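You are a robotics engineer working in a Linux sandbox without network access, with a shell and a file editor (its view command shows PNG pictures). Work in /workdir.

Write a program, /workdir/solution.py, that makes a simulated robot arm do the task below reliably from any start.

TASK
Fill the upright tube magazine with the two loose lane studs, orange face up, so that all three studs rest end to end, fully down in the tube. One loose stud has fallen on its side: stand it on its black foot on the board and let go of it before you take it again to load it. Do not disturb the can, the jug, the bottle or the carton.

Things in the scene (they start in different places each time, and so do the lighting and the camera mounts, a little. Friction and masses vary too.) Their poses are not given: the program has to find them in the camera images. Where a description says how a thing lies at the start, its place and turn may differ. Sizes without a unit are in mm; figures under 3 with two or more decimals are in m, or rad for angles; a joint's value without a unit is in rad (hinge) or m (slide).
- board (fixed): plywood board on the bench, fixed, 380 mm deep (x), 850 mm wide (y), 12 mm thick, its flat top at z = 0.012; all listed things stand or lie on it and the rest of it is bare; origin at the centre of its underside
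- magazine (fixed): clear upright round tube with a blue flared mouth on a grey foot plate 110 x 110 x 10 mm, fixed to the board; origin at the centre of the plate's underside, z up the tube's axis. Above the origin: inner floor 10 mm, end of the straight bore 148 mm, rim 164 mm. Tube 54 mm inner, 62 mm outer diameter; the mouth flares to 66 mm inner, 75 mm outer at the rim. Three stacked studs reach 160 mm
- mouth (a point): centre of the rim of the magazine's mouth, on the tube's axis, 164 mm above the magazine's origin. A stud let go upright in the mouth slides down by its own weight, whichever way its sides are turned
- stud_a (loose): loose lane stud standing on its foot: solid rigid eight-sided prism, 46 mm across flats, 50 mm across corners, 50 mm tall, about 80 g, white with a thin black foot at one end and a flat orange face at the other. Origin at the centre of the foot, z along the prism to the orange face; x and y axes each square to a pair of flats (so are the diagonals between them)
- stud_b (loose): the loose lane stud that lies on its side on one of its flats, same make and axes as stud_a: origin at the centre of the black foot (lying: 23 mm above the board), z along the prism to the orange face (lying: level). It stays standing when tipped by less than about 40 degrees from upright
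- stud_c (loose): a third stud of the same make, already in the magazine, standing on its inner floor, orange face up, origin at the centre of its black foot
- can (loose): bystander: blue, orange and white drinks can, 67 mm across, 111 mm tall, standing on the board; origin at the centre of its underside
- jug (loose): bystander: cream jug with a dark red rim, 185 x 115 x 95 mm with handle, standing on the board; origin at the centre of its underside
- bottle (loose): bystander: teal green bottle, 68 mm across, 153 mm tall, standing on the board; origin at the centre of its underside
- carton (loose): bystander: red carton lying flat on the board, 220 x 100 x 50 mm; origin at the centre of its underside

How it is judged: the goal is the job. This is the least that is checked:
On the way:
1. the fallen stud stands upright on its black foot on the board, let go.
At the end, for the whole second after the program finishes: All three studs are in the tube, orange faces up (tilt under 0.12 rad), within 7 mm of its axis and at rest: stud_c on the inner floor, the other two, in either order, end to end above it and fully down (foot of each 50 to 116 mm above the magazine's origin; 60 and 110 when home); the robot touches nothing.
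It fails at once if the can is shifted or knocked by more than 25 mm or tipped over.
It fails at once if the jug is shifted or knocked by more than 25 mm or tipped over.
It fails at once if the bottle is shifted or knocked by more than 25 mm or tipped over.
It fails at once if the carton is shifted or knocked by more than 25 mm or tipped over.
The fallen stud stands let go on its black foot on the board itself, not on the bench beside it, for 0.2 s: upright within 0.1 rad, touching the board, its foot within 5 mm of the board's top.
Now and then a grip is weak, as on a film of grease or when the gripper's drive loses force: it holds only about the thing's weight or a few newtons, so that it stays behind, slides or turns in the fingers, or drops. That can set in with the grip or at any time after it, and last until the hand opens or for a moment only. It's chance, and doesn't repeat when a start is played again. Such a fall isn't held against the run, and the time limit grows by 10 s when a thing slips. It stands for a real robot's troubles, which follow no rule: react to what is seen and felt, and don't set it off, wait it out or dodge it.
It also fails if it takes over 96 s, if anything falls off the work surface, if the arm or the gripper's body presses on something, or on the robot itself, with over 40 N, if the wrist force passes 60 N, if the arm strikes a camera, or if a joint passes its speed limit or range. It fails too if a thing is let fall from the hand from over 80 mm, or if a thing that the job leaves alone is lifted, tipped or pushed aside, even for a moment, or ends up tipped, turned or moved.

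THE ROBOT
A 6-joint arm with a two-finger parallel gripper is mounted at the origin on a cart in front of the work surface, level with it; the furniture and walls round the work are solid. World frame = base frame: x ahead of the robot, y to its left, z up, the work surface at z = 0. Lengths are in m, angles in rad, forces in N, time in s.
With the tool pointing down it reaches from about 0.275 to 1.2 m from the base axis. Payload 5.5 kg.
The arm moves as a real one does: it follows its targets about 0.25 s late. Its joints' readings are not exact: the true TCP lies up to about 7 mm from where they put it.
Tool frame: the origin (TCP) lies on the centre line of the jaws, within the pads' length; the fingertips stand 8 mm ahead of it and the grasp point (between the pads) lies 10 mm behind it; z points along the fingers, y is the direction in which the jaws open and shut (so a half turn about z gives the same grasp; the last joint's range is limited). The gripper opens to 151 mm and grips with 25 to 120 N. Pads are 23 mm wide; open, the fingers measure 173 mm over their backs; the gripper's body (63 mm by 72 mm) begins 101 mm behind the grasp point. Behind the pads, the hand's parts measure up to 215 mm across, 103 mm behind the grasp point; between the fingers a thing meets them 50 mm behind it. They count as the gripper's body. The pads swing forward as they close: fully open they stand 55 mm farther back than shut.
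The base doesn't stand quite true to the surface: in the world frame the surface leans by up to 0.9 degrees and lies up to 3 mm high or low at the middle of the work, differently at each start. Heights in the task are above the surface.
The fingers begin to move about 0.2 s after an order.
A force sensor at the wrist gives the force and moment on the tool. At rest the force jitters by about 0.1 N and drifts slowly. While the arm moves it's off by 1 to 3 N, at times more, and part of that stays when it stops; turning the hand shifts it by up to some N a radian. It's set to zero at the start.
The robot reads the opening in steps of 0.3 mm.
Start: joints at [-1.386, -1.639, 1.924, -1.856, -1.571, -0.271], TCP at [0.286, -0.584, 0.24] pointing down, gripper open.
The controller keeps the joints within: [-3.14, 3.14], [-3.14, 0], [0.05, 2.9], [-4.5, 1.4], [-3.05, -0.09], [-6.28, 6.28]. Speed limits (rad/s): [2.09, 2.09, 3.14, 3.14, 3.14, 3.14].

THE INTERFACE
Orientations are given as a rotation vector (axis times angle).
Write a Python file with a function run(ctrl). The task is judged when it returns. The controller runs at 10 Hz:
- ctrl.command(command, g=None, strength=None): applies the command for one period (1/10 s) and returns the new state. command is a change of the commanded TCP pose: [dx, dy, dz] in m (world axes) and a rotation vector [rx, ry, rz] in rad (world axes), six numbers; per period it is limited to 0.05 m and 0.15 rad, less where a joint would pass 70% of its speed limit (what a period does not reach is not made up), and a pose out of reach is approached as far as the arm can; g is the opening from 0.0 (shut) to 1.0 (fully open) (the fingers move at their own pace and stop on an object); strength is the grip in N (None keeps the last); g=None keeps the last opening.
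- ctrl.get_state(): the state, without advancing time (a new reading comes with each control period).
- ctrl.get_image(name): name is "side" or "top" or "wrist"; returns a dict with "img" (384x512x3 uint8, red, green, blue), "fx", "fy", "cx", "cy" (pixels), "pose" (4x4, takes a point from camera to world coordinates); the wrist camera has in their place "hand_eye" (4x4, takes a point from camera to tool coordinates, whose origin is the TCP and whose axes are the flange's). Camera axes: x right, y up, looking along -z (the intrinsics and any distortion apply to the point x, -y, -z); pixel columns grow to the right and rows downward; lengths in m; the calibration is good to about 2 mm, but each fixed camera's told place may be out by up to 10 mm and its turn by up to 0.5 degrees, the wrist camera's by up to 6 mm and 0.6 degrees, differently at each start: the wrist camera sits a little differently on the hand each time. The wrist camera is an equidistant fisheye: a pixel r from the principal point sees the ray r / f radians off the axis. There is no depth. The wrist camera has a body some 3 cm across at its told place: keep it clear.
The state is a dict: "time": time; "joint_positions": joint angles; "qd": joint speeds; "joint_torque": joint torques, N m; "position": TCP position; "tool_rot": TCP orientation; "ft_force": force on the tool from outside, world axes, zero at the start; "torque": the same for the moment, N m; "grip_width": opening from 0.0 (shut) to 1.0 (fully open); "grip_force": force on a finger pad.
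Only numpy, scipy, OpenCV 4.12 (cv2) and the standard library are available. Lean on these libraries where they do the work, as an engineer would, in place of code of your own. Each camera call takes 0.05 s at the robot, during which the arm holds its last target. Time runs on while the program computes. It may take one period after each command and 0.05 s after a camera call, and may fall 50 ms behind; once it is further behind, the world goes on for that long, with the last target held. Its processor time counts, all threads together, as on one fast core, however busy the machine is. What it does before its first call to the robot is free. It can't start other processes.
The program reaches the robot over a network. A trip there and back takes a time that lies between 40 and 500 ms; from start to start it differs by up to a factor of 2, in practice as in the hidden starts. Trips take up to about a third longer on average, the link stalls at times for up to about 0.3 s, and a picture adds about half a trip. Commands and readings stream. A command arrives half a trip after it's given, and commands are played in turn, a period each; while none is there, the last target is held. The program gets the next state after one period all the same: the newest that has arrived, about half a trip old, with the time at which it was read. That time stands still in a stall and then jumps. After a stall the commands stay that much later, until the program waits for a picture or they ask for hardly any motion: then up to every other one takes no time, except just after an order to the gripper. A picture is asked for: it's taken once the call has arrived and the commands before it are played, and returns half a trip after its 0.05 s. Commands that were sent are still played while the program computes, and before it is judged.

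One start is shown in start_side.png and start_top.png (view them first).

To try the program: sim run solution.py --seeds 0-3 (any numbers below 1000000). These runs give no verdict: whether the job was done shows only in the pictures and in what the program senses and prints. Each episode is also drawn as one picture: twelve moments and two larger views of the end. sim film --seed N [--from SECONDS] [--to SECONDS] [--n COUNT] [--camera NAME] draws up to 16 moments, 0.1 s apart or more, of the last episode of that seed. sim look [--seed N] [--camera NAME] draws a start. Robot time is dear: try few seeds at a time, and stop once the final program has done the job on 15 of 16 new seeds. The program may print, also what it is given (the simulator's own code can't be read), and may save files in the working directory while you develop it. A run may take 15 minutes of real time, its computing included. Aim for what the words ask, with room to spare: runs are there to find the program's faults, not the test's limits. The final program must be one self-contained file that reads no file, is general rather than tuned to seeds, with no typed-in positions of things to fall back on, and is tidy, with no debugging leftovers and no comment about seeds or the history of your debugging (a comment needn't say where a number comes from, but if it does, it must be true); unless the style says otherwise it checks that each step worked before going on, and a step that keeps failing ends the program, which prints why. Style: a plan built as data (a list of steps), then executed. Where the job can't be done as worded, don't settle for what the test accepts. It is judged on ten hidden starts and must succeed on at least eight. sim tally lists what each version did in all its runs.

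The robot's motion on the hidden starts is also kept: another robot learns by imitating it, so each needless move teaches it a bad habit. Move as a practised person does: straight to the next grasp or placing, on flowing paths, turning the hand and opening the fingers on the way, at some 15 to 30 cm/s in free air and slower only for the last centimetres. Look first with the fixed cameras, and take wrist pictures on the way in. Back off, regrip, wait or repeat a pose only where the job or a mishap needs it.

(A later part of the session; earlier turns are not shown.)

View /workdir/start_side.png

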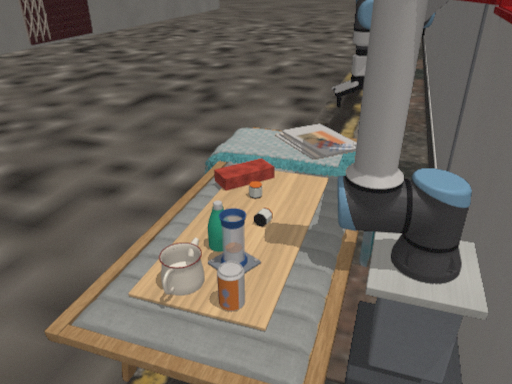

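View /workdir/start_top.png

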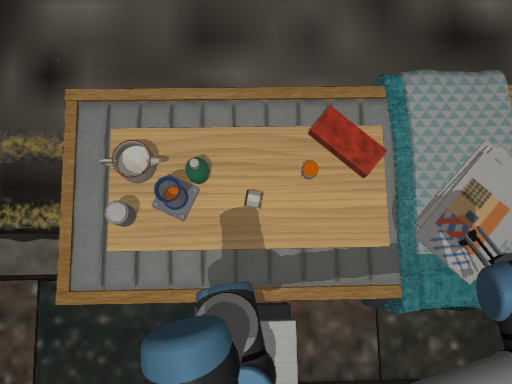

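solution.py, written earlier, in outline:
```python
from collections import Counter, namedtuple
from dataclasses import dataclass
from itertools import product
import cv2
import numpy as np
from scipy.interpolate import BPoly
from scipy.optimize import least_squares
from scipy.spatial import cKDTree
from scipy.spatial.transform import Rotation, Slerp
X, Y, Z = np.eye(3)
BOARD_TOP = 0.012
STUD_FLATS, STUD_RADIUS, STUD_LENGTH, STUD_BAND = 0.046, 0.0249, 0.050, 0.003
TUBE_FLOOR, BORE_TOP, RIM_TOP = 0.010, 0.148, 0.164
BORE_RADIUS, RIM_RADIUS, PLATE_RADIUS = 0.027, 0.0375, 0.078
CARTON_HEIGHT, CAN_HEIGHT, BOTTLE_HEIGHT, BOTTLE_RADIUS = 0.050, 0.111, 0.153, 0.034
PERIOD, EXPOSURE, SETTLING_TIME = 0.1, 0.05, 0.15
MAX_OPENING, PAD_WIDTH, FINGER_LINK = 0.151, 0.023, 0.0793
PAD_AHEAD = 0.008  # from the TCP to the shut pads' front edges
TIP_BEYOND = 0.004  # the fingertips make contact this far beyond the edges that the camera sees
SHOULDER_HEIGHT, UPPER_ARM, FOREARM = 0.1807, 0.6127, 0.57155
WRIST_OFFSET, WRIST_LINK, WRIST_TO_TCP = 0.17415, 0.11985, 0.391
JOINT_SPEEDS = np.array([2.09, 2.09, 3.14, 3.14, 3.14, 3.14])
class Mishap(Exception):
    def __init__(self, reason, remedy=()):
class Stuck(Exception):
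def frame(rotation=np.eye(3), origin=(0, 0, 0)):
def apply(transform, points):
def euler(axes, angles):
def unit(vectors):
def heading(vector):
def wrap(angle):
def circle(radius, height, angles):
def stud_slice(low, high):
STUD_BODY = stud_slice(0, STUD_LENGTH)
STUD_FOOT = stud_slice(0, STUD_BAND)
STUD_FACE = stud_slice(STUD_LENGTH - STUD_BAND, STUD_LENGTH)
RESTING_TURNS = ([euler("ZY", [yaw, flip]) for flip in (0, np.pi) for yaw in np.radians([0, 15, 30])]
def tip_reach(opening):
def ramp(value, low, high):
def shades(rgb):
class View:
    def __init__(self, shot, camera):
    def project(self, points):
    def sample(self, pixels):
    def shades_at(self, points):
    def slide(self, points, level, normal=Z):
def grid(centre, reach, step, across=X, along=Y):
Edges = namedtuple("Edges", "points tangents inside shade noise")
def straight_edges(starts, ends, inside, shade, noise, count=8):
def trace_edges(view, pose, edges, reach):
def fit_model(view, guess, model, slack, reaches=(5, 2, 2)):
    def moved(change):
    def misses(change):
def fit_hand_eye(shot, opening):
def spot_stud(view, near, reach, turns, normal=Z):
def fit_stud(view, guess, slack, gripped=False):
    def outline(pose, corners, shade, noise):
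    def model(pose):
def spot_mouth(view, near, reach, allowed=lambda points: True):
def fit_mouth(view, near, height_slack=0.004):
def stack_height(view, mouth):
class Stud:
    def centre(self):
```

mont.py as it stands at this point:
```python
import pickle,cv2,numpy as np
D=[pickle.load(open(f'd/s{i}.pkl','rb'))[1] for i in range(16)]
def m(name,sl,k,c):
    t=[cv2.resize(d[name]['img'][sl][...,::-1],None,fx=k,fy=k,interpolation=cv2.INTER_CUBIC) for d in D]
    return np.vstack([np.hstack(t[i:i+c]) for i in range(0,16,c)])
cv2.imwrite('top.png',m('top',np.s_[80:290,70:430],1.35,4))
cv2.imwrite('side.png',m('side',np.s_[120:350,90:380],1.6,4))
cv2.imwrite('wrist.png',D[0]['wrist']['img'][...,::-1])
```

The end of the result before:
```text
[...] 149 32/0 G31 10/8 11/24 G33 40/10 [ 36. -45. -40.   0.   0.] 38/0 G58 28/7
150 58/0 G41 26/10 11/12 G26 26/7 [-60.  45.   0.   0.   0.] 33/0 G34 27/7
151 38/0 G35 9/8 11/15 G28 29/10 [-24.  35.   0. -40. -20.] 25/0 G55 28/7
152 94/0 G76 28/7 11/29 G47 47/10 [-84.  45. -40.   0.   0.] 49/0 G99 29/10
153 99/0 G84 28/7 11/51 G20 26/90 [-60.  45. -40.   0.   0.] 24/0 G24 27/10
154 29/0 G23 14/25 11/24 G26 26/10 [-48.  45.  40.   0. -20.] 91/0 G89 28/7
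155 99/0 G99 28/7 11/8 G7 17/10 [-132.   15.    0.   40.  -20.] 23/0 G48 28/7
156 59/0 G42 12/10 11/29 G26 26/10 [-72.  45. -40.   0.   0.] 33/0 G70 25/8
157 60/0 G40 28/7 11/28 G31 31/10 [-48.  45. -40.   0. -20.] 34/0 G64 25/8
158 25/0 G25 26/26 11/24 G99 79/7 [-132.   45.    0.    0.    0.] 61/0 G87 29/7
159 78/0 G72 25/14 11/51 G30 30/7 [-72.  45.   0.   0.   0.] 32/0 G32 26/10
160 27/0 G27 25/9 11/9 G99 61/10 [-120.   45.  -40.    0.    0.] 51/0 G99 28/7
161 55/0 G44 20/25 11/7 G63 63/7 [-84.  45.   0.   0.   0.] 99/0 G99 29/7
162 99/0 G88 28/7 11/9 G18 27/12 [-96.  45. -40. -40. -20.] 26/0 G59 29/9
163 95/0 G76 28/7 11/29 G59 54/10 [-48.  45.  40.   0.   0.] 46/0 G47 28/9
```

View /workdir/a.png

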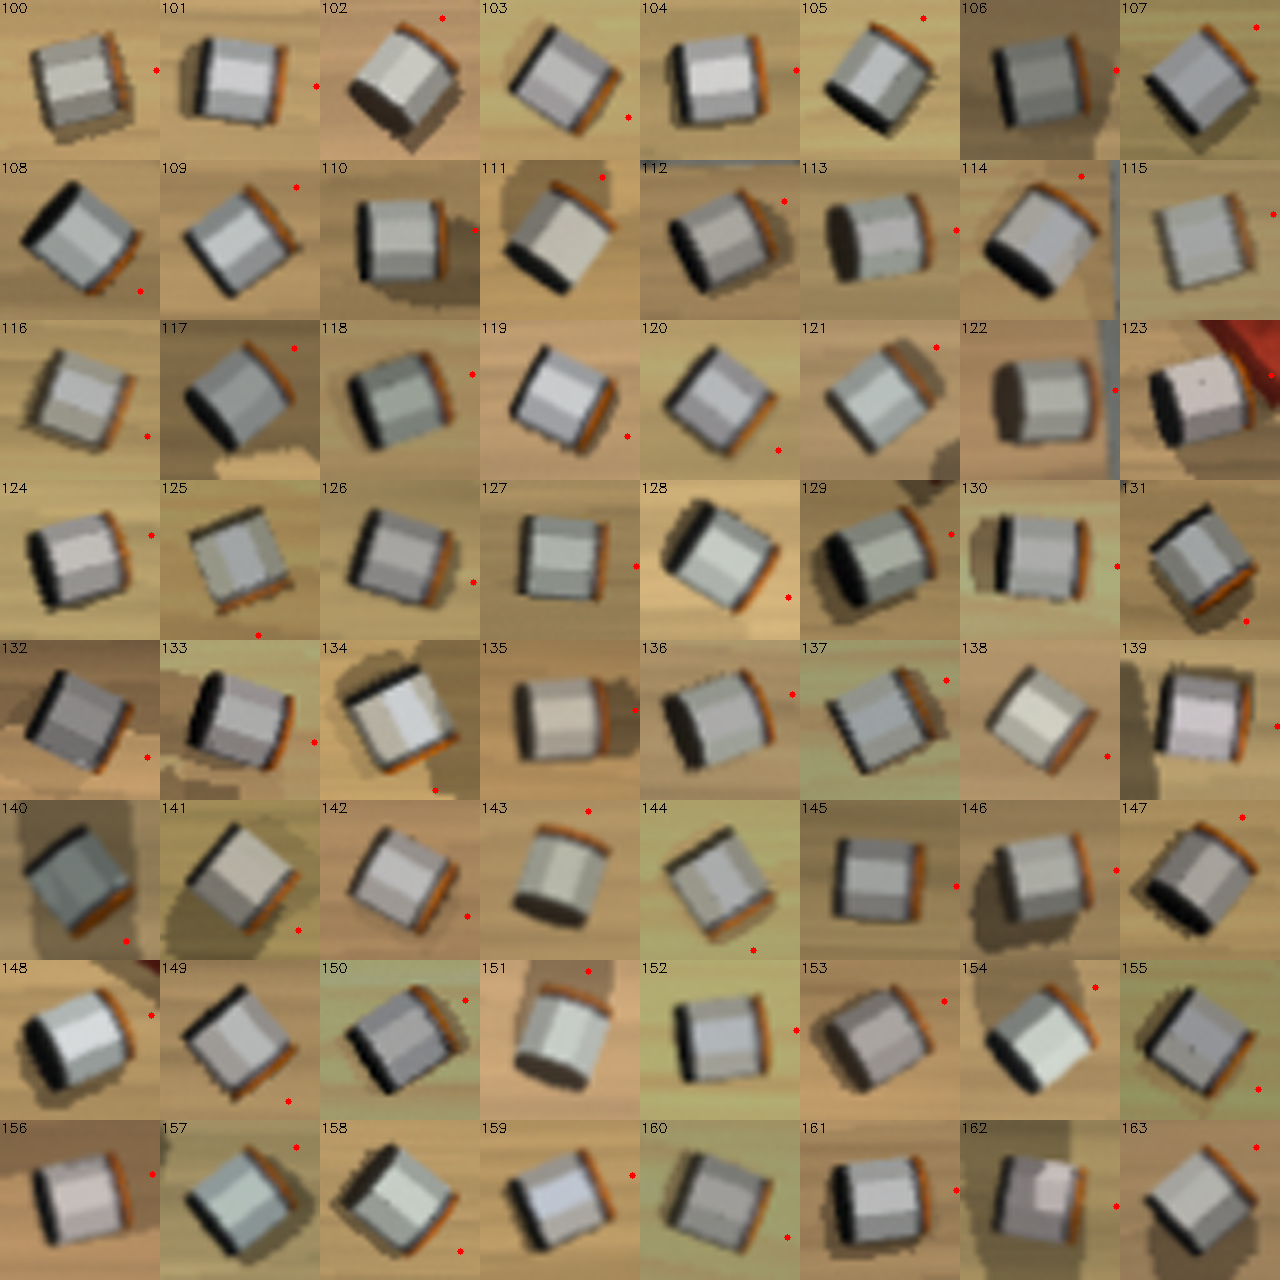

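```bash
cd /workdir; python3 - <<'E'
import pickle,cv2,numpy as np
from solution import *
T=[]
for i in (0,5,6,8,12,15):
    s,im=pickle.load(open(f'd/s{i}.pkl','rb'));S=Scene(View(im['top'],im['top']['pose']));v=View(im['side'],im['side']['pose'])
    c=v.project(np.r_[S.bottle[:2],.09]);I=cv2.resize(cv2.getRectSubPix(im['side']['img'],(40,64),tuple(c))[...,::-1],None,fx=8,fy=8,interpolation=2)
    for r,h in((.034,0),(.034,.1),(.026,.125),(.018,.153)):
        cv2.polylines(I,[((v.project(np.r_[S.bottle[:2],.012]+circle(r,h,np.arange(20)*.314))-c)*8+[160,256]).astype(np.int32)],True,(0,0,255))
    T.append(I)
cv2.imwrite('a.png',np.hstack(T))
E
sed -n '/^class Scene/,$p' solution.py
```

View /workdir/a.png

```text
class Scene:
    """Where the board, the magazine, the bystanders and the loose studs are."""
    CELL = 0.003

    def __init__(self, top):
        self.offset = np.zeros(3)
        points = grid(top.slide(top.eye + top.axes[:, 2], BOARD_TOP), 0.55, self.CELL)
        seen = {name: shade > 0.5 for name, shade in top.shades_at(points).items()}
        board = main_blob(seen["wood"], True, "board")
        middle, size, angle = cv2.minAreaRect(points[board][:, :2].astype(np.float32))
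        self.board = frame(euler("Z", np.radians(angle)), [*middle, BOARD_TOP])
        self.half_size = np.array(size) / 2
        self.mouth = spot_mouth(top, self.board[:3, 3] + RIM_TOP * Z, self.half_size.max(),
                                lambda points: self.inset(points) > 0)
        if self.mouth is None:
            raise Stuck("the magazine does not show in the top picture")
        self.studs = self.find_studs(top)[:2]

        on_board = self.inset(points) > 0.008
        carton = main_blob(seen["red"], on_board, "carton")
        bottle = main_blob(seen["green"], on_board, "bottle")
        self.bottle = top.slide(points[bottle].mean(axis=0), BOARD_TOP + 0.4 * BOTTLE_HEIGHT)
        known = cv2.dilate((carton | bottle).astype(np.uint8), np.ones((9, 9), np.uint8)) > 0
        for centre, radius in [(self.mouth, RIM_RADIUS), (self.mouth - RIM_TOP * Z, PLATE_RADIUS),
                               (self.bottle, 0.05)] + [(stud.centre, 0.036) for stud in self.studs]:
            known |= np.linalg.norm(points - top.slide(centre, BOARD_TOP), axis=2) < radius + 0.008
        can_and_jug = tidy_mask(on_board & seen["thing"] & ~known, 1, 3) > 0
        self.patches = [(cKDTree(top.slide(points[mask], BOARD_TOP + height / 2)[::2, :2]), height)
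                        for mask, height in ((carton, CARTON_HEIGHT), (can_and_jug, CAN_HEIGHT))]

    def shift(self, offset):
        """Move the whole map by the top camera's error."""
        self.offset += offset
        for point in [self.mouth, self.bottle, self.board[:3, 3]] + [stud.centre for stud in self.studs]:
            point += offset

    def inset(self, points):
        """How far points lie inside the board's edge."""
        return np.min(self.half_size - np.abs(apply(np.linalg.inv(self.board), points)[..., :2]), axis=-1)

    def find_studs(self, view):
        """The studs that rest outside the tube in a picture, best match first."""
        points = grid(self.board[:3, 3] + STUD_FLATS / 2 * Z, self.half_size.max() + 0.05, self.CELL)
        seen = view.shades_at(points)
        solid = tidy_mask((seen["orange"] + seen["pale"] + seen["black"] > 0.5) & (self.inset(points) > -0.01), 3, 3)
        girth = cv2.distanceTransform(solid, cv2.DIST_L2, 5) * self.CELL
        peaks = (girth == cv2.dilate(girth, np.ones((13, 13), np.uint8))) & (girth > 0.015) & (girth < 0.034)
        peaks &= cv2.blur(solid.astype(np.float32), (33, 33)) < 0.6
        peaks &= np.linalg.norm((points - self.mouth)[..., :2], axis=2) > 0.045
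        tried, matches = [], []
        for point in points[peaks]:
            if all(np.linalg.norm(point - other) > 0.035 for other in tried):
                tried.append(point)
                matches.append(spot_stud(view, point, 0.01, RESTING_TURNS))
        return [Stud(pose) for pose, misfit in sorted(matches, key=lambda match: match[1]) if misfit < 0.35]

    def clearance(self, centres, radii, skip=None):
        """The least gap between each set of spheres and the things on the board."""
        posts = [(self.mouth, RIM_RADIUS, RIM_TOP), (self.mouth, PLATE_RADIUS, TUBE_FLOOR),
                 (self.bottle, BOTTLE_RADIUS, BOTTLE_HEIGHT)]
        posts += [(stud.centre, 0.034 if stud.quarter_turns == 1 else STUD_RADIUS, STUD_LENGTH)
                  for stud in self.studs if stud is not skip]
        flat = centres[..., :2]
        things = [(np.linalg.norm(flat - centre[:2], axis=-1) - radius, height) for centre, radius, height in posts]
        things += [(tree.query(flat - self.offset[:2], distance_upper_bound=0.12)[0] - self.CELL, height)
                   for tree, height in self.patches]
        gaps = [np.hypot(np.maximum(beside, 0), np.maximum(centres[..., 2] - BOARD_TOP - height, 0))
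                for beside, height in things]
        return np.min(np.min(gaps, axis=0) - radii, axis=-1)


# ---------------------------------------------------------------- the arm

CRUISE, APPROACH, CAREFUL, CREEP = 0.28, 0.15, 0.06, 0.012  # m/s
TURN_RATE = 1.1  # rad/s
GRIP_FORCE, KNOCK_FORCE, TOUCH_FORCE = 28, 15, 6  # N
READY_OPENING = 0.078


def hand_axes(poses):
    return euler("ZY", poses[..., 3:]) * [1, -1, -1]


def hand_frame(pose):
    return frame(hand_axes(pose), pose[:3])


def shifted(pose, offset):
    return pose + np.r_[offset, 0, 0]


def solve_arm(poses):
    """For each hand pose: the joint angles, the forearm's end, and whether the arm is at ease there."""
    axes = hand_axes(poses)
    tool_x, tool_z = axes[..., 0], axes[..., 2]
    wrist = poses[:, :3] - WRIST_TO_TCP * tool_z
    radius = np.maximum(np.hypot(wrist[:, 0], wrist[:, 1]), WRIST_OFFSET)
    pan = heading(wrist.T) - np.arcsin(WRIST_OFFSET / radius)
    ahead, left = circle(1, 0, pan), circle(1, 0, pan + np.pi / 2)
    link = unit(np.cross(tool_z, left))
    forearm_end = wrist - WRIST_LINK * link
    out, up = np.sum(forearm_end * ahead, axis=1), forearm_end[:, 2] - SHOULDER_HEIGHT
    elbow = np.arccos(np.clip((out ** 2 + up ** 2 - UPPER_ARM ** 2 - FOREARM ** 2) / (2 * UPPER_ARM * FOREARM), -1, 1))
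    lift = -np.arctan2(up, out) - np.arctan2(FOREARM * np.sin(elbow), UPPER_ARM + FOREARM * np.cos(elbow))
    bend = -np.arctan2(link[:, 2], np.sum(link * ahead, axis=1)) - np.pi / 2 - lift - elbow
    swing = -np.arccos(np.sum(tool_z * left, axis=1))
    twist = np.arctan2(np.sum(np.cross(link, tool_x) * tool_z, axis=1), np.sum(link * tool_x, axis=1))
    joints = np.c_[pan, lift, elbow, bend, swing, twist]
    in_range = (joints[:, 1:5] > [-2.9, 0.4, -4.2, -2.7]) & (joints[:, 1:5] < [-0.2, 2.72, 1.1, -0.45])
    return joints, forearm_end, in_range.all(axis=1) & (radius > 0.32) & (np.abs(poses[:, 3]) < 4.4)


def hand_spheres(opening, held):
    """Spheres (x, y, z, radius) in the tool frame round the hand, the camera and a held stud."""
    tip = tip_reach(opening)
    spheres = [(0.096, -0.022, -0.216, 0.03), (0, 0, -0.3, 0.05), (0, 0, -WRIST_TO_TCP, 0.07)]
    spheres += [(0, 0, z, 0.048) for z in (-0.135, -0.17, -0.21, -0.25)]
    for front, side in product((-1, 1), repeat=2):
        spheres += [(front * 0.006, side * (opening / 2 + 0.006), tip - back, 0.008) for back in (0.007, 0.025)]
        spheres += list(np.linspace((front * 0.012, side * (opening / 2 + 0.018), tip - 0.052, 0.016),
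                                    (front * 0.016, side * 0.024, -0.125, 0.018), 3))
    if held is not None:
        spheres.append((*held[:3, 3], 0.034))
    return np.array(spheres)


class Arm:
    """Streams smooth motion to the robot and keeps the poses it has ordered."""

    def __init__(self, ctrl):
        self.ctrl = ctrl
        self.state = ctrl.get_state()
        yaw = heading(Rotation.from_rotvec(self.state["tool_rot"]).apply(X))
        self.trail = [np.r_[self.state["position"], yaw, 0]]
        self.hand_eye = fit_hand_eye(ctrl.get_image("wrist"), self.opening)
        self.gripping = False

    @property
    def pose(self):
        return self.trail[-1]

    @property
    def opening(self):
        return self.state["grip_width"] * MAX_OPENING

    @property
    def has_stud(self):
        return self.gripping and STUD_FLATS - 0.005 < self.opening < 2 * STUD_RADIUS + 0.003

    def order(self, pose, opening=None):
        """Order a pose for one period."""
        turn = Rotation.from_matrix(hand_axes(pose) @ hand_axes(self.pose).T).as_rotvec()
        self.state = self.ctrl.command(np.r_[pose[:3] - self.pose[:3], turn],
                                       None if opening is None else opening / MAX_OPENING, GRIP_FORCE)
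        self.trail.append(pose)

    def wait(self, periods):
        for _ in range(periods):
            self.order(self.pose)

    def follow(self, path, speed, opening=None, dwell=0, landing=0.0):
        """Run along a path, easing in and out; give up on a knock or when the stud is lost.

        speed is one value, or one for each leg of the path.  Contact from below within the distance
        landing of the path's end is no knock: the move just ends there.
        """
        joint_steps = np.abs(wrap(np.diff(solve_arm(path)[0], axis=0)))
        steps = np.diff(path, axis=0)
        clock = np.r_[0, np.cumsum(np.max([np.linalg.norm(steps[:, :3], axis=1) / speed + 1e-6,
                                           np.linalg.norm(steps[:, 3:], axis=1) / TURN_RATE,
                                           np.max(joint_steps / (0.55 * JOINT_SPEEDS), axis=1)], axis=0))]
        ease = 0.1 + np.mean(speed)
        count = int(np.ceil((clock[-1] + ease) / PERIOD))
        times = (np.arange(count) + 0.5) * PERIOD
        progress = np.cumsum(np.r_[np.minimum(np.minimum(times, times[::-1]) / ease, 1), np.zeros(dwell)])
        rest_force = self.state["ft_force"]
        for moment in progress / progress[-1] * clock[-1]:
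            self.order(np.array([np.interp(moment, clock, column) for column in path.T]), opening)
            opening = None
            force, height = self.state["ft_force"], self.state["position"][2]
            if landing and force[2] - rest_force[2] > TOUCH_FORCE and height < path[-1, 2] + landing:
                self.order(shifted(self.pose, (height + 0.001 - self.pose[2]) * Z))
                return
            if np.linalg.norm(force - rest_force) > KNOCK_FORCE and np.linalg.norm(force) > np.linalg.norm(rest_force):
                for pose in self.trail[-3:-10:-2]:
                    self.order(pose)
                raise Mishap("the hand met something in its way")
            if self.gripping and not self.has_stud:
                for _ in range(2):
                    self.order(self.pose + (self.pose - self.trail[-2]) / 2)
                raise Mishap("the stud slipped out of the fingers")

    def grip(self):
        self.order(self.pose, 0)
        self.gripping = True
        for _ in range(20):
            before = self.state
            self.wait(1)
            stopped = self.state["time"] > before["time"] and before["grip_width"] - self.state["grip_width"] < 0.005
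            if stopped and self.opening < READY_OPENING - 0.008:
                break
        if not self.has_stud:
            raise Mishap(f"the fingers closed to {self.opening * 1000:.0f} mm, not on a stud")
        if self.state["grip_force"] < GRIP_FORCE / 2:
            raise Mishap("the grip is weak")

    def release(self):
        self.order(self.pose, READY_OPENING)
        self.gripping = False
        for _ in range(20):
            if self.opening > STUD_FLATS + 0.012:
                return
            self.wait(1)
        raise Stuck("the fingers do not open")

    def arrive(self, within):
        """Let the lagging arm come this near to its target, 0.3 m counting for a radian."""
        for _ in range(15):
            turn = Rotation.from_matrix(hand_axes(self.pose)) * Rotation.from_rotvec(self.state["tool_rot"]).inv()
            if max(np.linalg.norm(self.pose[:3] - self.state["position"]), 0.3 * turn.magnitude()) < within:
                return
            self.wait(1)

    def look(self, within=0.01):
        """A wrist picture taken as the arm glides in to its target: views in the world and in the tool frame."""
        self.arrive(within)
        for _ in range(2):  # a stalled link leaves the moment of the picture unknown: take another
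            before = self.ctrl.get_state()
            shot = self.ctrl.get_image("wrist")
            self.state = after = self.ctrl.get_state()
            delay = after["time"] - before["time"]
            if EXPOSURE < delay < 0.3:
                break
        # Of the three half trips between the two readings, two come before the picture.
        share = np.expm1(-2 / 3 * max(delay - EXPOSURE, 0) / SETTLING_TIME) \
            / np.expm1(-max(delay, EXPOSURE) / SETTLING_TIME)
        turn = Slerp([0, 1], Rotation.from_rotvec([before["tool_rot"], after["tool_rot"]]))(share)
        tool = frame(turn.as_matrix(), before["position"] + share * (after["position"] - before["position"]))
        return View(shot, tool @ self.hand_eye), View(shot, self.hand_eye)


# ---------------------------------------------------------------- the job

SAFE_GAP = 0.03  # wanted between the hand and other things
TOP_GRIP = 0.0165  # how much of a standing stud the pads cover, so that it can be lowered into the bore
SIDE_GRIP = 0.010  # how far the fingertips reach past the middle of a stud that is to be turned
RIM_GAP = 0.0045  # between the fingertips and the rim when a stud is let go
BOARD_GAP = 0.001  # between a stud and the board when it is let go
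LOOK_BACK, OVER_BOARD, OVER_RIM = 0.05, 0.02, 0.038  # pictures are taken this far short of a grasp or a placing

Step = namedtuple("Step", "action stud")
MOVE_CLEAR = ("reach_cramped", "grip", "put_aside")
TURN_OVER = ("reach_side", "grip", "turn", "set_down")
LOAD = ("reach_top", "grip", "carry", "insert")


def curve(*controls, count=40):
    """A Bezier curve through hand poses."""
    return BPoly(np.array(controls)[:, None], [0, 1])(np.linspace(0, 1, count))


def lowest(stud_frame):
    return apply(stud_frame, STUD_BODY)[:, 2].min()


def tilt_to_raise(direction):
    """The hand's tilt that makes a direction in the tool frame point up."""
    return np.arctan2(-direction[0], -direction[2])


class Job:
    def __init__(self, ctrl):
        self.ctrl = ctrl
        self.scene = Scene(self.top_view())
        if len(self.scene.studs) != 2:
            raise Stuck("the top picture does not show two loose studs")
        self.arm = Arm(ctrl)
        self.grasp = None  # hand pose for the next grip
        self.held = None  # frame of the gripped stud in the tool
        self.new_up = None  # direction in the tool that is to point up when the stud is set down
        self.ground = BOARD_TOP  # height of the board as the arm last measured it
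        self.rim_slack = 0.004  # how far the mapped height of the rim may be off

    def top_view(self, offset=(0, 0, 0)):
        shot = self.ctrl.get_image("top")
        return View(shot, frame(origin=offset) @ shot["pose"])

    # Choosing poses and paths.

    def gaps(self, poses, held=None, skip=None):
        """The clearance at each hand pose; -1 where the arm is not at ease."""
        spheres = hand_spheres(READY_OPENING if held is None else STUD_FLATS, held)
        _, forearm_end, at_ease = solve_arm(poses)
        centres = poses[:, None, :3] + spheres[:, :3] @ hand_axes(poses).transpose(0, 2, 1)
        centres = np.concatenate([centres, forearm_end[:, None]], axis=1)
        return np.where(at_ease, self.scene.clearance(centres, np.r_[spheres[:, 3], 0.07], skip), -1)
< truncated lines 297-313 >
...E_GAP, 0) ** 2, np.inf)
            if costs.min() < best[0]:
                best = (costs.min(), poses[batch[np.argmin(costs)]])
        return best

    def top_grasp(self, stud):
        """A grasp from above on a pair of flats."""
        height = stud.centre + (STUD_LENGTH / 2 - TOP_GRIP + tip_reach(STUD_FLATS)) * Z
        poses = np.array([np.r_[height, heading(stud.pose[:3, 0]) + k * np.pi / 4, 0] for k in range(-8, 9)])
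        return self.choose(poses, self.arm.pose, stud)[1]

    @staticmethod
    def side_grasp_at(stud, yaw, tilt):
        """The leaning grasp on a stud's upright flats that is nearest to this yaw."""
        spacing = np.pi if stud.quarter_turns == 1 else np.pi / 4
        first = heading(stud.pose[:3, 2 if stud.quarter_turns == 1 else 0])
        pose = np.r_[stud.centre, first + spacing * round((yaw - first) / spacing), tilt]
        return shifted(pose, (SIDE_GRIP - tip_reach(STUD_FLATS)) * hand_axes(pose)[:, 2])

    def side_grasp(self, stud):
        """A leaning grasp from which a quarter turn about the jaws' axis ends in a good placing."""
        if stud.quarter_turns == 1:
            ways = [(heading(stud.pose[:3, 2]) + k * np.pi, (-1) ** k) for k in range(-2, 3)]
        else:
            ways = list(product(self.arm.pose[3] + np.arange(-2, 3) * np.pi / 4, (1, -1)))
        options = []
        for (yaw, side), lean in product(ways, np.radians([45, 35, 25, 15])):
            pose = self.side_grasp_at(stud, yaw, side * lean)
            options.append(self.choose(pose[None], np.r_[pose[:3], self.arm.pose[3:]], stud,
                                       extra=0.3 * (np.pi / 4 - lean)))
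        best = (np.inf, None)
        for cost, pose in sorted(options, key=lambda option: option[0]):
            if cost < best[0]:
                held = np.linalg.inv(hand_frame(pose)) @ stud.pose
                cost += self.placing(stud, held, pose, pose[4] - np.copysign(np.pi / 2, pose[4]))[0]
                best = min(best, (cost, pose), key=lambda option: option[0])
        return best[1]

    def any_grasp(self, stud):
        """Whichever grasp has most room, on a pair of flats or on the two ends."""
        lying = stud.quarter_turns == 1
        yaws = heading(stud.pose[:3, 2 if lying else 0]) + np.arange(-8, 9, 2 if lying else 1) * np.pi / 4
        poses = np.array([np.r_[stud.centre + 0.002 * Z, yaw, tilt]
                          for yaw, tilt in product(yaws, np.radians(range(-40, 41, 20)))])
        return self.choose(poses, self.arm.pose, stud, extra=0.05 * np.abs(poses[:, 4] - self.arm.pose[4]))[1]

    def placing(self, stud, held, start, tilt, other_tilts=()):
        """Where on the board to set the held stud down with the hand at this tilt: (cost, pose)."""
        spots = grid(start[:3] * [1, 1, 0], 0.32, 0.04).reshape(-1, 3)
        spots = spots[self.scene.inset(spots) > 0.05]
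        spots[:, 2] = self.ground - lowest(hand_frame(np.r_[0, 0, 0, 0, tilt]) @ held)
        yaws = start[3] + np.radians(range(-120, 121, 20))
        poses = np.c_[np.repeat(spots, len(yaws), axis=0), np.tile(yaws, len(spots))]
        return self.choose(np.c_[poses, np.full(len(poses), tilt)], start, stud, held, other_tilts=other_tilts)

    def travel(self, goal, stud=None, rise=0.0, way_in=Z):
        """Sweep to a pose on the lowest arc that clears everything; stud is the one in the hand."""
        start = self.arm.pose
        drop = min(0.04, 0.2 * np.linalg.norm(goal[:2] - start[:2]))
        best = (-np.inf, None)
        for up, down in sorted(product((0, 0.04, 0.09, 0.16, 0.26), repeat=2), key=lambda arc: arc[0] + 1.2 * arc[1]):
            path = curve(start, shifted(start, (rise + up) * Z), shifted(goal, drop * way_in + down * Z), goal)
            gaps = self.gaps(path, self.held, stud)
            near_ends = [gaps[end] + 0.2 * np.linalg.norm(path[:, :2] - path[end, :2], axis=1) for end in (0, -1)]
            spare = np.min(gaps - np.minimum(np.min(near_ends, axis=0), SAFE_GAP))
            best = max(best, (spare, path), key=lambda option: option[0])
            if spare > -0.005:
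                break
        if best[0] < -0.025:
            raise Stuck("there is no clear path for the hand")
        self.arm.follow(best[1], CRUISE, None if stud else READY_OPENING)

    def close_in(self, goal, way_in=Z):
        """The last centimetres: line up early, then run straight in, more slowly with a stud in hand."""
        back = max((self.arm.pose - goal)[:3] @ way_in, 0) * way_in
        path = curve(self.arm.pose, *(shifted(goal, share * back) for share in (0.9, 0.7, 0.4, 0)))
        landing = 0.0 if self.held is None else 0.006
        speeds = np.linspace(APPROACH, CAREFUL / 2 if landing else CAREFUL, len(path) - 1)
        self.arm.follow(path, speeds, dwell=1, landing=landing)

    # Measuring with the wrist camera.

    @staticmethod
    def measure_resting(view, near):
        """The frame of the stud that rests near a point, level or propped on something; or None."""
        guess, misfit = spot_stud(view, near, 0.03, RESTING_TURNS)
        for lean in (0.008, 0.2) if misfit < 0.6 else ():
            pose = fit_stud(view, guess, [lean, lean, 0.2, 0.015, 0.015, 0.008])
            if pose is not None:
                return pose
        return None

    def measure_held(self, tool_view):
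        """Find how the stud now sits in the fingers: it may have slid or turned."""
        pitch = np.arctan2(self.held[0, 2], self.held[2, 2])
        guess = frame(euler("Y", pitch), self.held[:3, 3] * [1, 0, 1])
        slack = np.array([0.006, 0.1, 0.02, 0.01, 0.003, 0.006])
        pose = fit_stud(tool_view, guess, slack, gripped=True)
        if pose is None:
            turns = [euler("Y", pitch + slip) for slip in np.radians(range(-90, 91, 10))]
            pose = fit_stud(tool_view, spot_stud(tool_view, guess[:3, 3], 0.025, turns, Y)[0], slack, gripped=True)
        elif pose[:3, 2] @ guess[:3, 2] > np.cos(0.08):  # too small a turn for the picture to tell
            pose = fit_stud(tool_view, guess, slack * [1, 0.04, 1, 1, 1, 1], gripped=True)
        if pose is None:
            raise Mishap("the stud does not show between the fingers")
        self.held = pose

    def stack_is(self, count, view):
        """Whether a picture from just above the open mouth shows this many studs in the tube."""
        mouth = fit_mouth(view, self.scene.mouth)
        if mouth is not None:
            self.scene.mouth, self.rim_slack = mouth, 0.001
        height = stack_height(view, self.scene.mouth)
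        return height is not None and abs(height - TUBE_FLOOR - count * STUD_LENGTH) < 0.015

    # The steps.

    def reach(self, stud, grasp):
        """Move to just short of a grasp and measure the stud from there."""
        if grasp is None:
            raise Mishap("there is no room for the hand round the stud", MOVE_CLEAR)
        way_in = -hand_axes(grasp)[:, 2]
        astride = np.linalg.norm(self.arm.pose[:3] - stud.centre) < 0.03 and abs(self.arm.pose[3] - grasp[3]) < 0.3
        self.travel(shifted(grasp, (0.005 if astride else LOOK_BACK) * way_in), way_in=way_in)
        pose = self.measure_resting(self.arm.look()[0], stud.centre)
        if pose is None:
            raise Mishap("the stud is not where it was expected")
        if not self.scene.offset.any():
            self.scene.shift(pose[:3, 3] - stud.centre)
        expected_axis, stud.pose = stud.pose[:3, 2], pose
        if pose[:3, 2] @ expected_axis < 0.85:
            raise Mishap("the stud does not rest the way it was expected to")
        if self.scene.inset(stud.centre) > 0 and np.linalg.norm((stud.centre - self.scene.mouth)[:2]) > PLATE_RADIUS:
            self.ground = lowest(pose)

    def reach_top(self, stud):
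        self.reach(stud, self.top_grasp(stud))
        self.grasp, self.new_up = self.top_grasp(stud), -Z

    def reach_side(self, stud):
        self.reach(stud, self.side_grasp(stud))
        self.grasp = self.side_grasp_at(stud, *self.arm.pose[3:])
        self.new_up = np.sign(self.grasp[4]) * circle(1, 0, self.grasp[3:4])[0] @ hand_axes(self.grasp)

    def reach_cramped(self, stud):
        self.reach(stud, self.any_grasp(stud))
        self.grasp, self.new_up = self.any_grasp(stud), Z @ hand_axes(self.arm.pose)

    def grip(self, stud):
        if self.grasp is None:
            raise Mishap("there is no room for the hand round the stud", MOVE_CLEAR)
        self.close_in(self.grasp, -hand_axes(self.grasp)[:, 2])
        self.held = np.linalg.inv(hand_frame(self.grasp)) @ stud.pose
        self.arm.grip()

    def turn(self, stud, other_tilts=()):
        """Lift the stud and swing it round to just above a free spot."""
        _, goal = self.placing(stud, self.held, self.arm.pose, tilt_to_raise(self.new_up), other_tilts)
        if goal is None:
            raise Stuck("there is no room to set the stud down")
        self.travel(shifted(goal, OVER_BOARD * Z), stud, rise=0.05)

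    def put_aside(self, stud):
        """Put the stud, the same way up, where the hand can lean to either side, feeling for the board."""
        self.turn(stud, other_tilts=(-np.pi / 4, np.pi / 4))
        self.arm.arrive(0.005)
        self.arm.follow(curve(self.arm.pose, shifted(self.arm.pose, -OVER_BOARD * Z)), CREEP, landing=2 * OVER_BOARD)
        stud.pose = hand_frame(self.arm.pose) @ self.held
        self.let_go()

    def set_down(self, stud):
        self.measure_held(self.arm.look()[1])
        # Level the side of the stud that is nearest to facing down, whatever it did in the fingers.
        tilt = self.arm.pose[4] + wrap(4 * (tilt_to_raise(self.held[:3, 2]) - self.arm.pose[4])) / 4
        goal = np.r_[self.arm.pose[:4], np.clip(tilt, -1.3, 1.3)]
        if self.gaps(goal[None], skip=stud)[0] < 0.01:
            goal[4] = self.arm.pose[4]
        goal[2] += self.ground - lowest(hand_frame(goal) @ self.held)
        stud.pose = hand_frame(goal) @ self.held
        self.close_in(shifted(goal, BOARD_GAP * Z))
        self.let_go()

    def carry(self, stud):
        goal = np.r_[self.scene.mouth, self.arm.pose[3], 0]
        goal[2] += self.scene.mouth[2] + OVER_RIM - lowest(hand_frame(goal) @ self.held)
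        self.travel(goal, stud, rise=0.6 * max(goal[2] - self.arm.pose[2], 0))

    def insert(self, stud):
        """Lower the stud into the bore as far as the fingers allow, let go, and see it home."""
        view, tool_view = self.arm.look(within=0.005)
        self.measure_held(tool_view)
        tilt = tilt_to_raise(self.held[:3, 2])
        covered = tip_reach(STUD_FLATS) - self.held[2, 3] + STUD_LENGTH / 2
        if abs(tilt) > 0.25 or covered > TOP_GRIP + 0.005:
            self.new_up = euler("Y", np.clip(tilt, -1, 1)) @ -Z
            raise Mishap("the stud sits badly in the fingers", ("turn", "set_down"))
        mouth = fit_mouth(view, self.scene.mouth, self.rim_slack)
        if mouth is None:
            raise Mishap("the mouth does not show in the wrist picture")
        self.scene.mouth = mouth
        goal = np.r_[mouth, self.arm.pose[3], tilt if abs(tilt) > 0.03 else 0]
        goal[:2] -= (hand_axes(goal) @ apply(self.held, -0.015 * Z))[:2]
        goal[2] += RIM_GAP + tip_reach(STUD_FLATS) + PAD_WIDTH / 2 * abs(goal[4])
        self.close_in(goal)
        self.let_go()
        self.scene.studs.remove(stud)
        self.check_stack()

    def inspect(self, _):
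        self.travel(np.r_[self.scene.mouth + LOOK_BACK * Z, self.arm.pose[3], 0])
        self.check_stack()

    def withdraw(self):
        self.arm.follow(curve(self.arm.pose, shifted(self.arm.pose, 0.04 * Z)), CRUISE)

    def let_go(self):
        self.arm.release()
        self.held = None

    def check_stack(self):
        count = 3 - len(self.scene.studs)
        for _ in range(5):
            if self.stack_is(count, self.arm.look()[0]):
                return
            self.arm.wait(2)
        raise Stuck(f"the tube does not show {count} studs fully down with an orange face on top")

    # Planning and recovery.

    def plan(self):
        """The steps that remain.  A standing stud goes first, which makes room to turn the other."""
        steps = []
        for stud in sorted(self.scene.studs, key=lambda stud: stud.quarter_turns):
            steps += [Step(action, stud) for action in TURN_OVER * stud.quarter_turns + LOAD]
        return steps + [Step("withdraw", None)]

    def recover(self, step, mishap):
        """The steps that put a mishap right; the rest is planned anew after them."""
        if mishap.remedy:
            actions = mishap.remedy
        elif self.arm.has_stud and step.action in ("carry", "insert"):
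            actions = ("carry", "insert")
        elif self.arm.has_stud and step.action in ("turn", "set_down", "put_aside"):
            actions = ("put_aside",)
        else:
            actions = self.find_again(step.stud)
        return [Step(action, step.stud) for action in actions]

    def find_again(self, stud):
        """Open the hand and put a lost stud back on the map.  Returns any action still needed for that."""
        studs = self.scene.studs
        self.let_go()
        self.arm.wait(3)
        view = self.arm.look()[0]
        if np.linalg.norm((self.arm.pose[:3] - self.scene.mouth)[:2]) < 0.03 and self.stack_is(4 - len(studs), view):
            studs.remove(stud)
            return []
        for near in [found.centre for found in self.scene.find_studs(view)] + [stud.centre]:
            if all(other is stud or np.linalg.norm(other.centre - near) > 0.035 for other in studs):
                pose = self.measure_resting(view, near)
                if pose is not None:
                    stud.pose = pose
                    return []
        # Out of the wrist camera's sight: clear the top camera's view.
        self.travel(self.arm.trail[0], rise=0.08)
        self.scene.studs = self.scene.find_studs(self.top_view(self.scene.offset))[:len(studs)]
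        return ["inspect"] if len(self.scene.studs) < len(studs) else []

    def execute(self, steps):
        failures = Counter()
        while steps[0].action != "withdraw":
            step = steps.pop(0)
            try:
                getattr(self, step.action)(step.stud)
            except Mishap as mishap:
                print(f"{self.arm.state['time']:.1f} s, {step.action}: {mishap}")
                failures[step.action] += 1
                if failures[step.action] > 3 or step.stud not in self.scene.studs:
                    raise Stuck(f"the step '{step.action}' does not work: {mishap}") from mishap
                steps = self.recover(step, mishap)
            steps = steps or self.plan()
        self.withdraw()


def run(ctrl):
    try:
        job = Job(ctrl)
        job.execute(job.plan())
        print("Done: three studs are seen fully down in the magazine.")
    except (Mishap, Stuck) as reason:
        print(f"Stopped: {reason}.")
```

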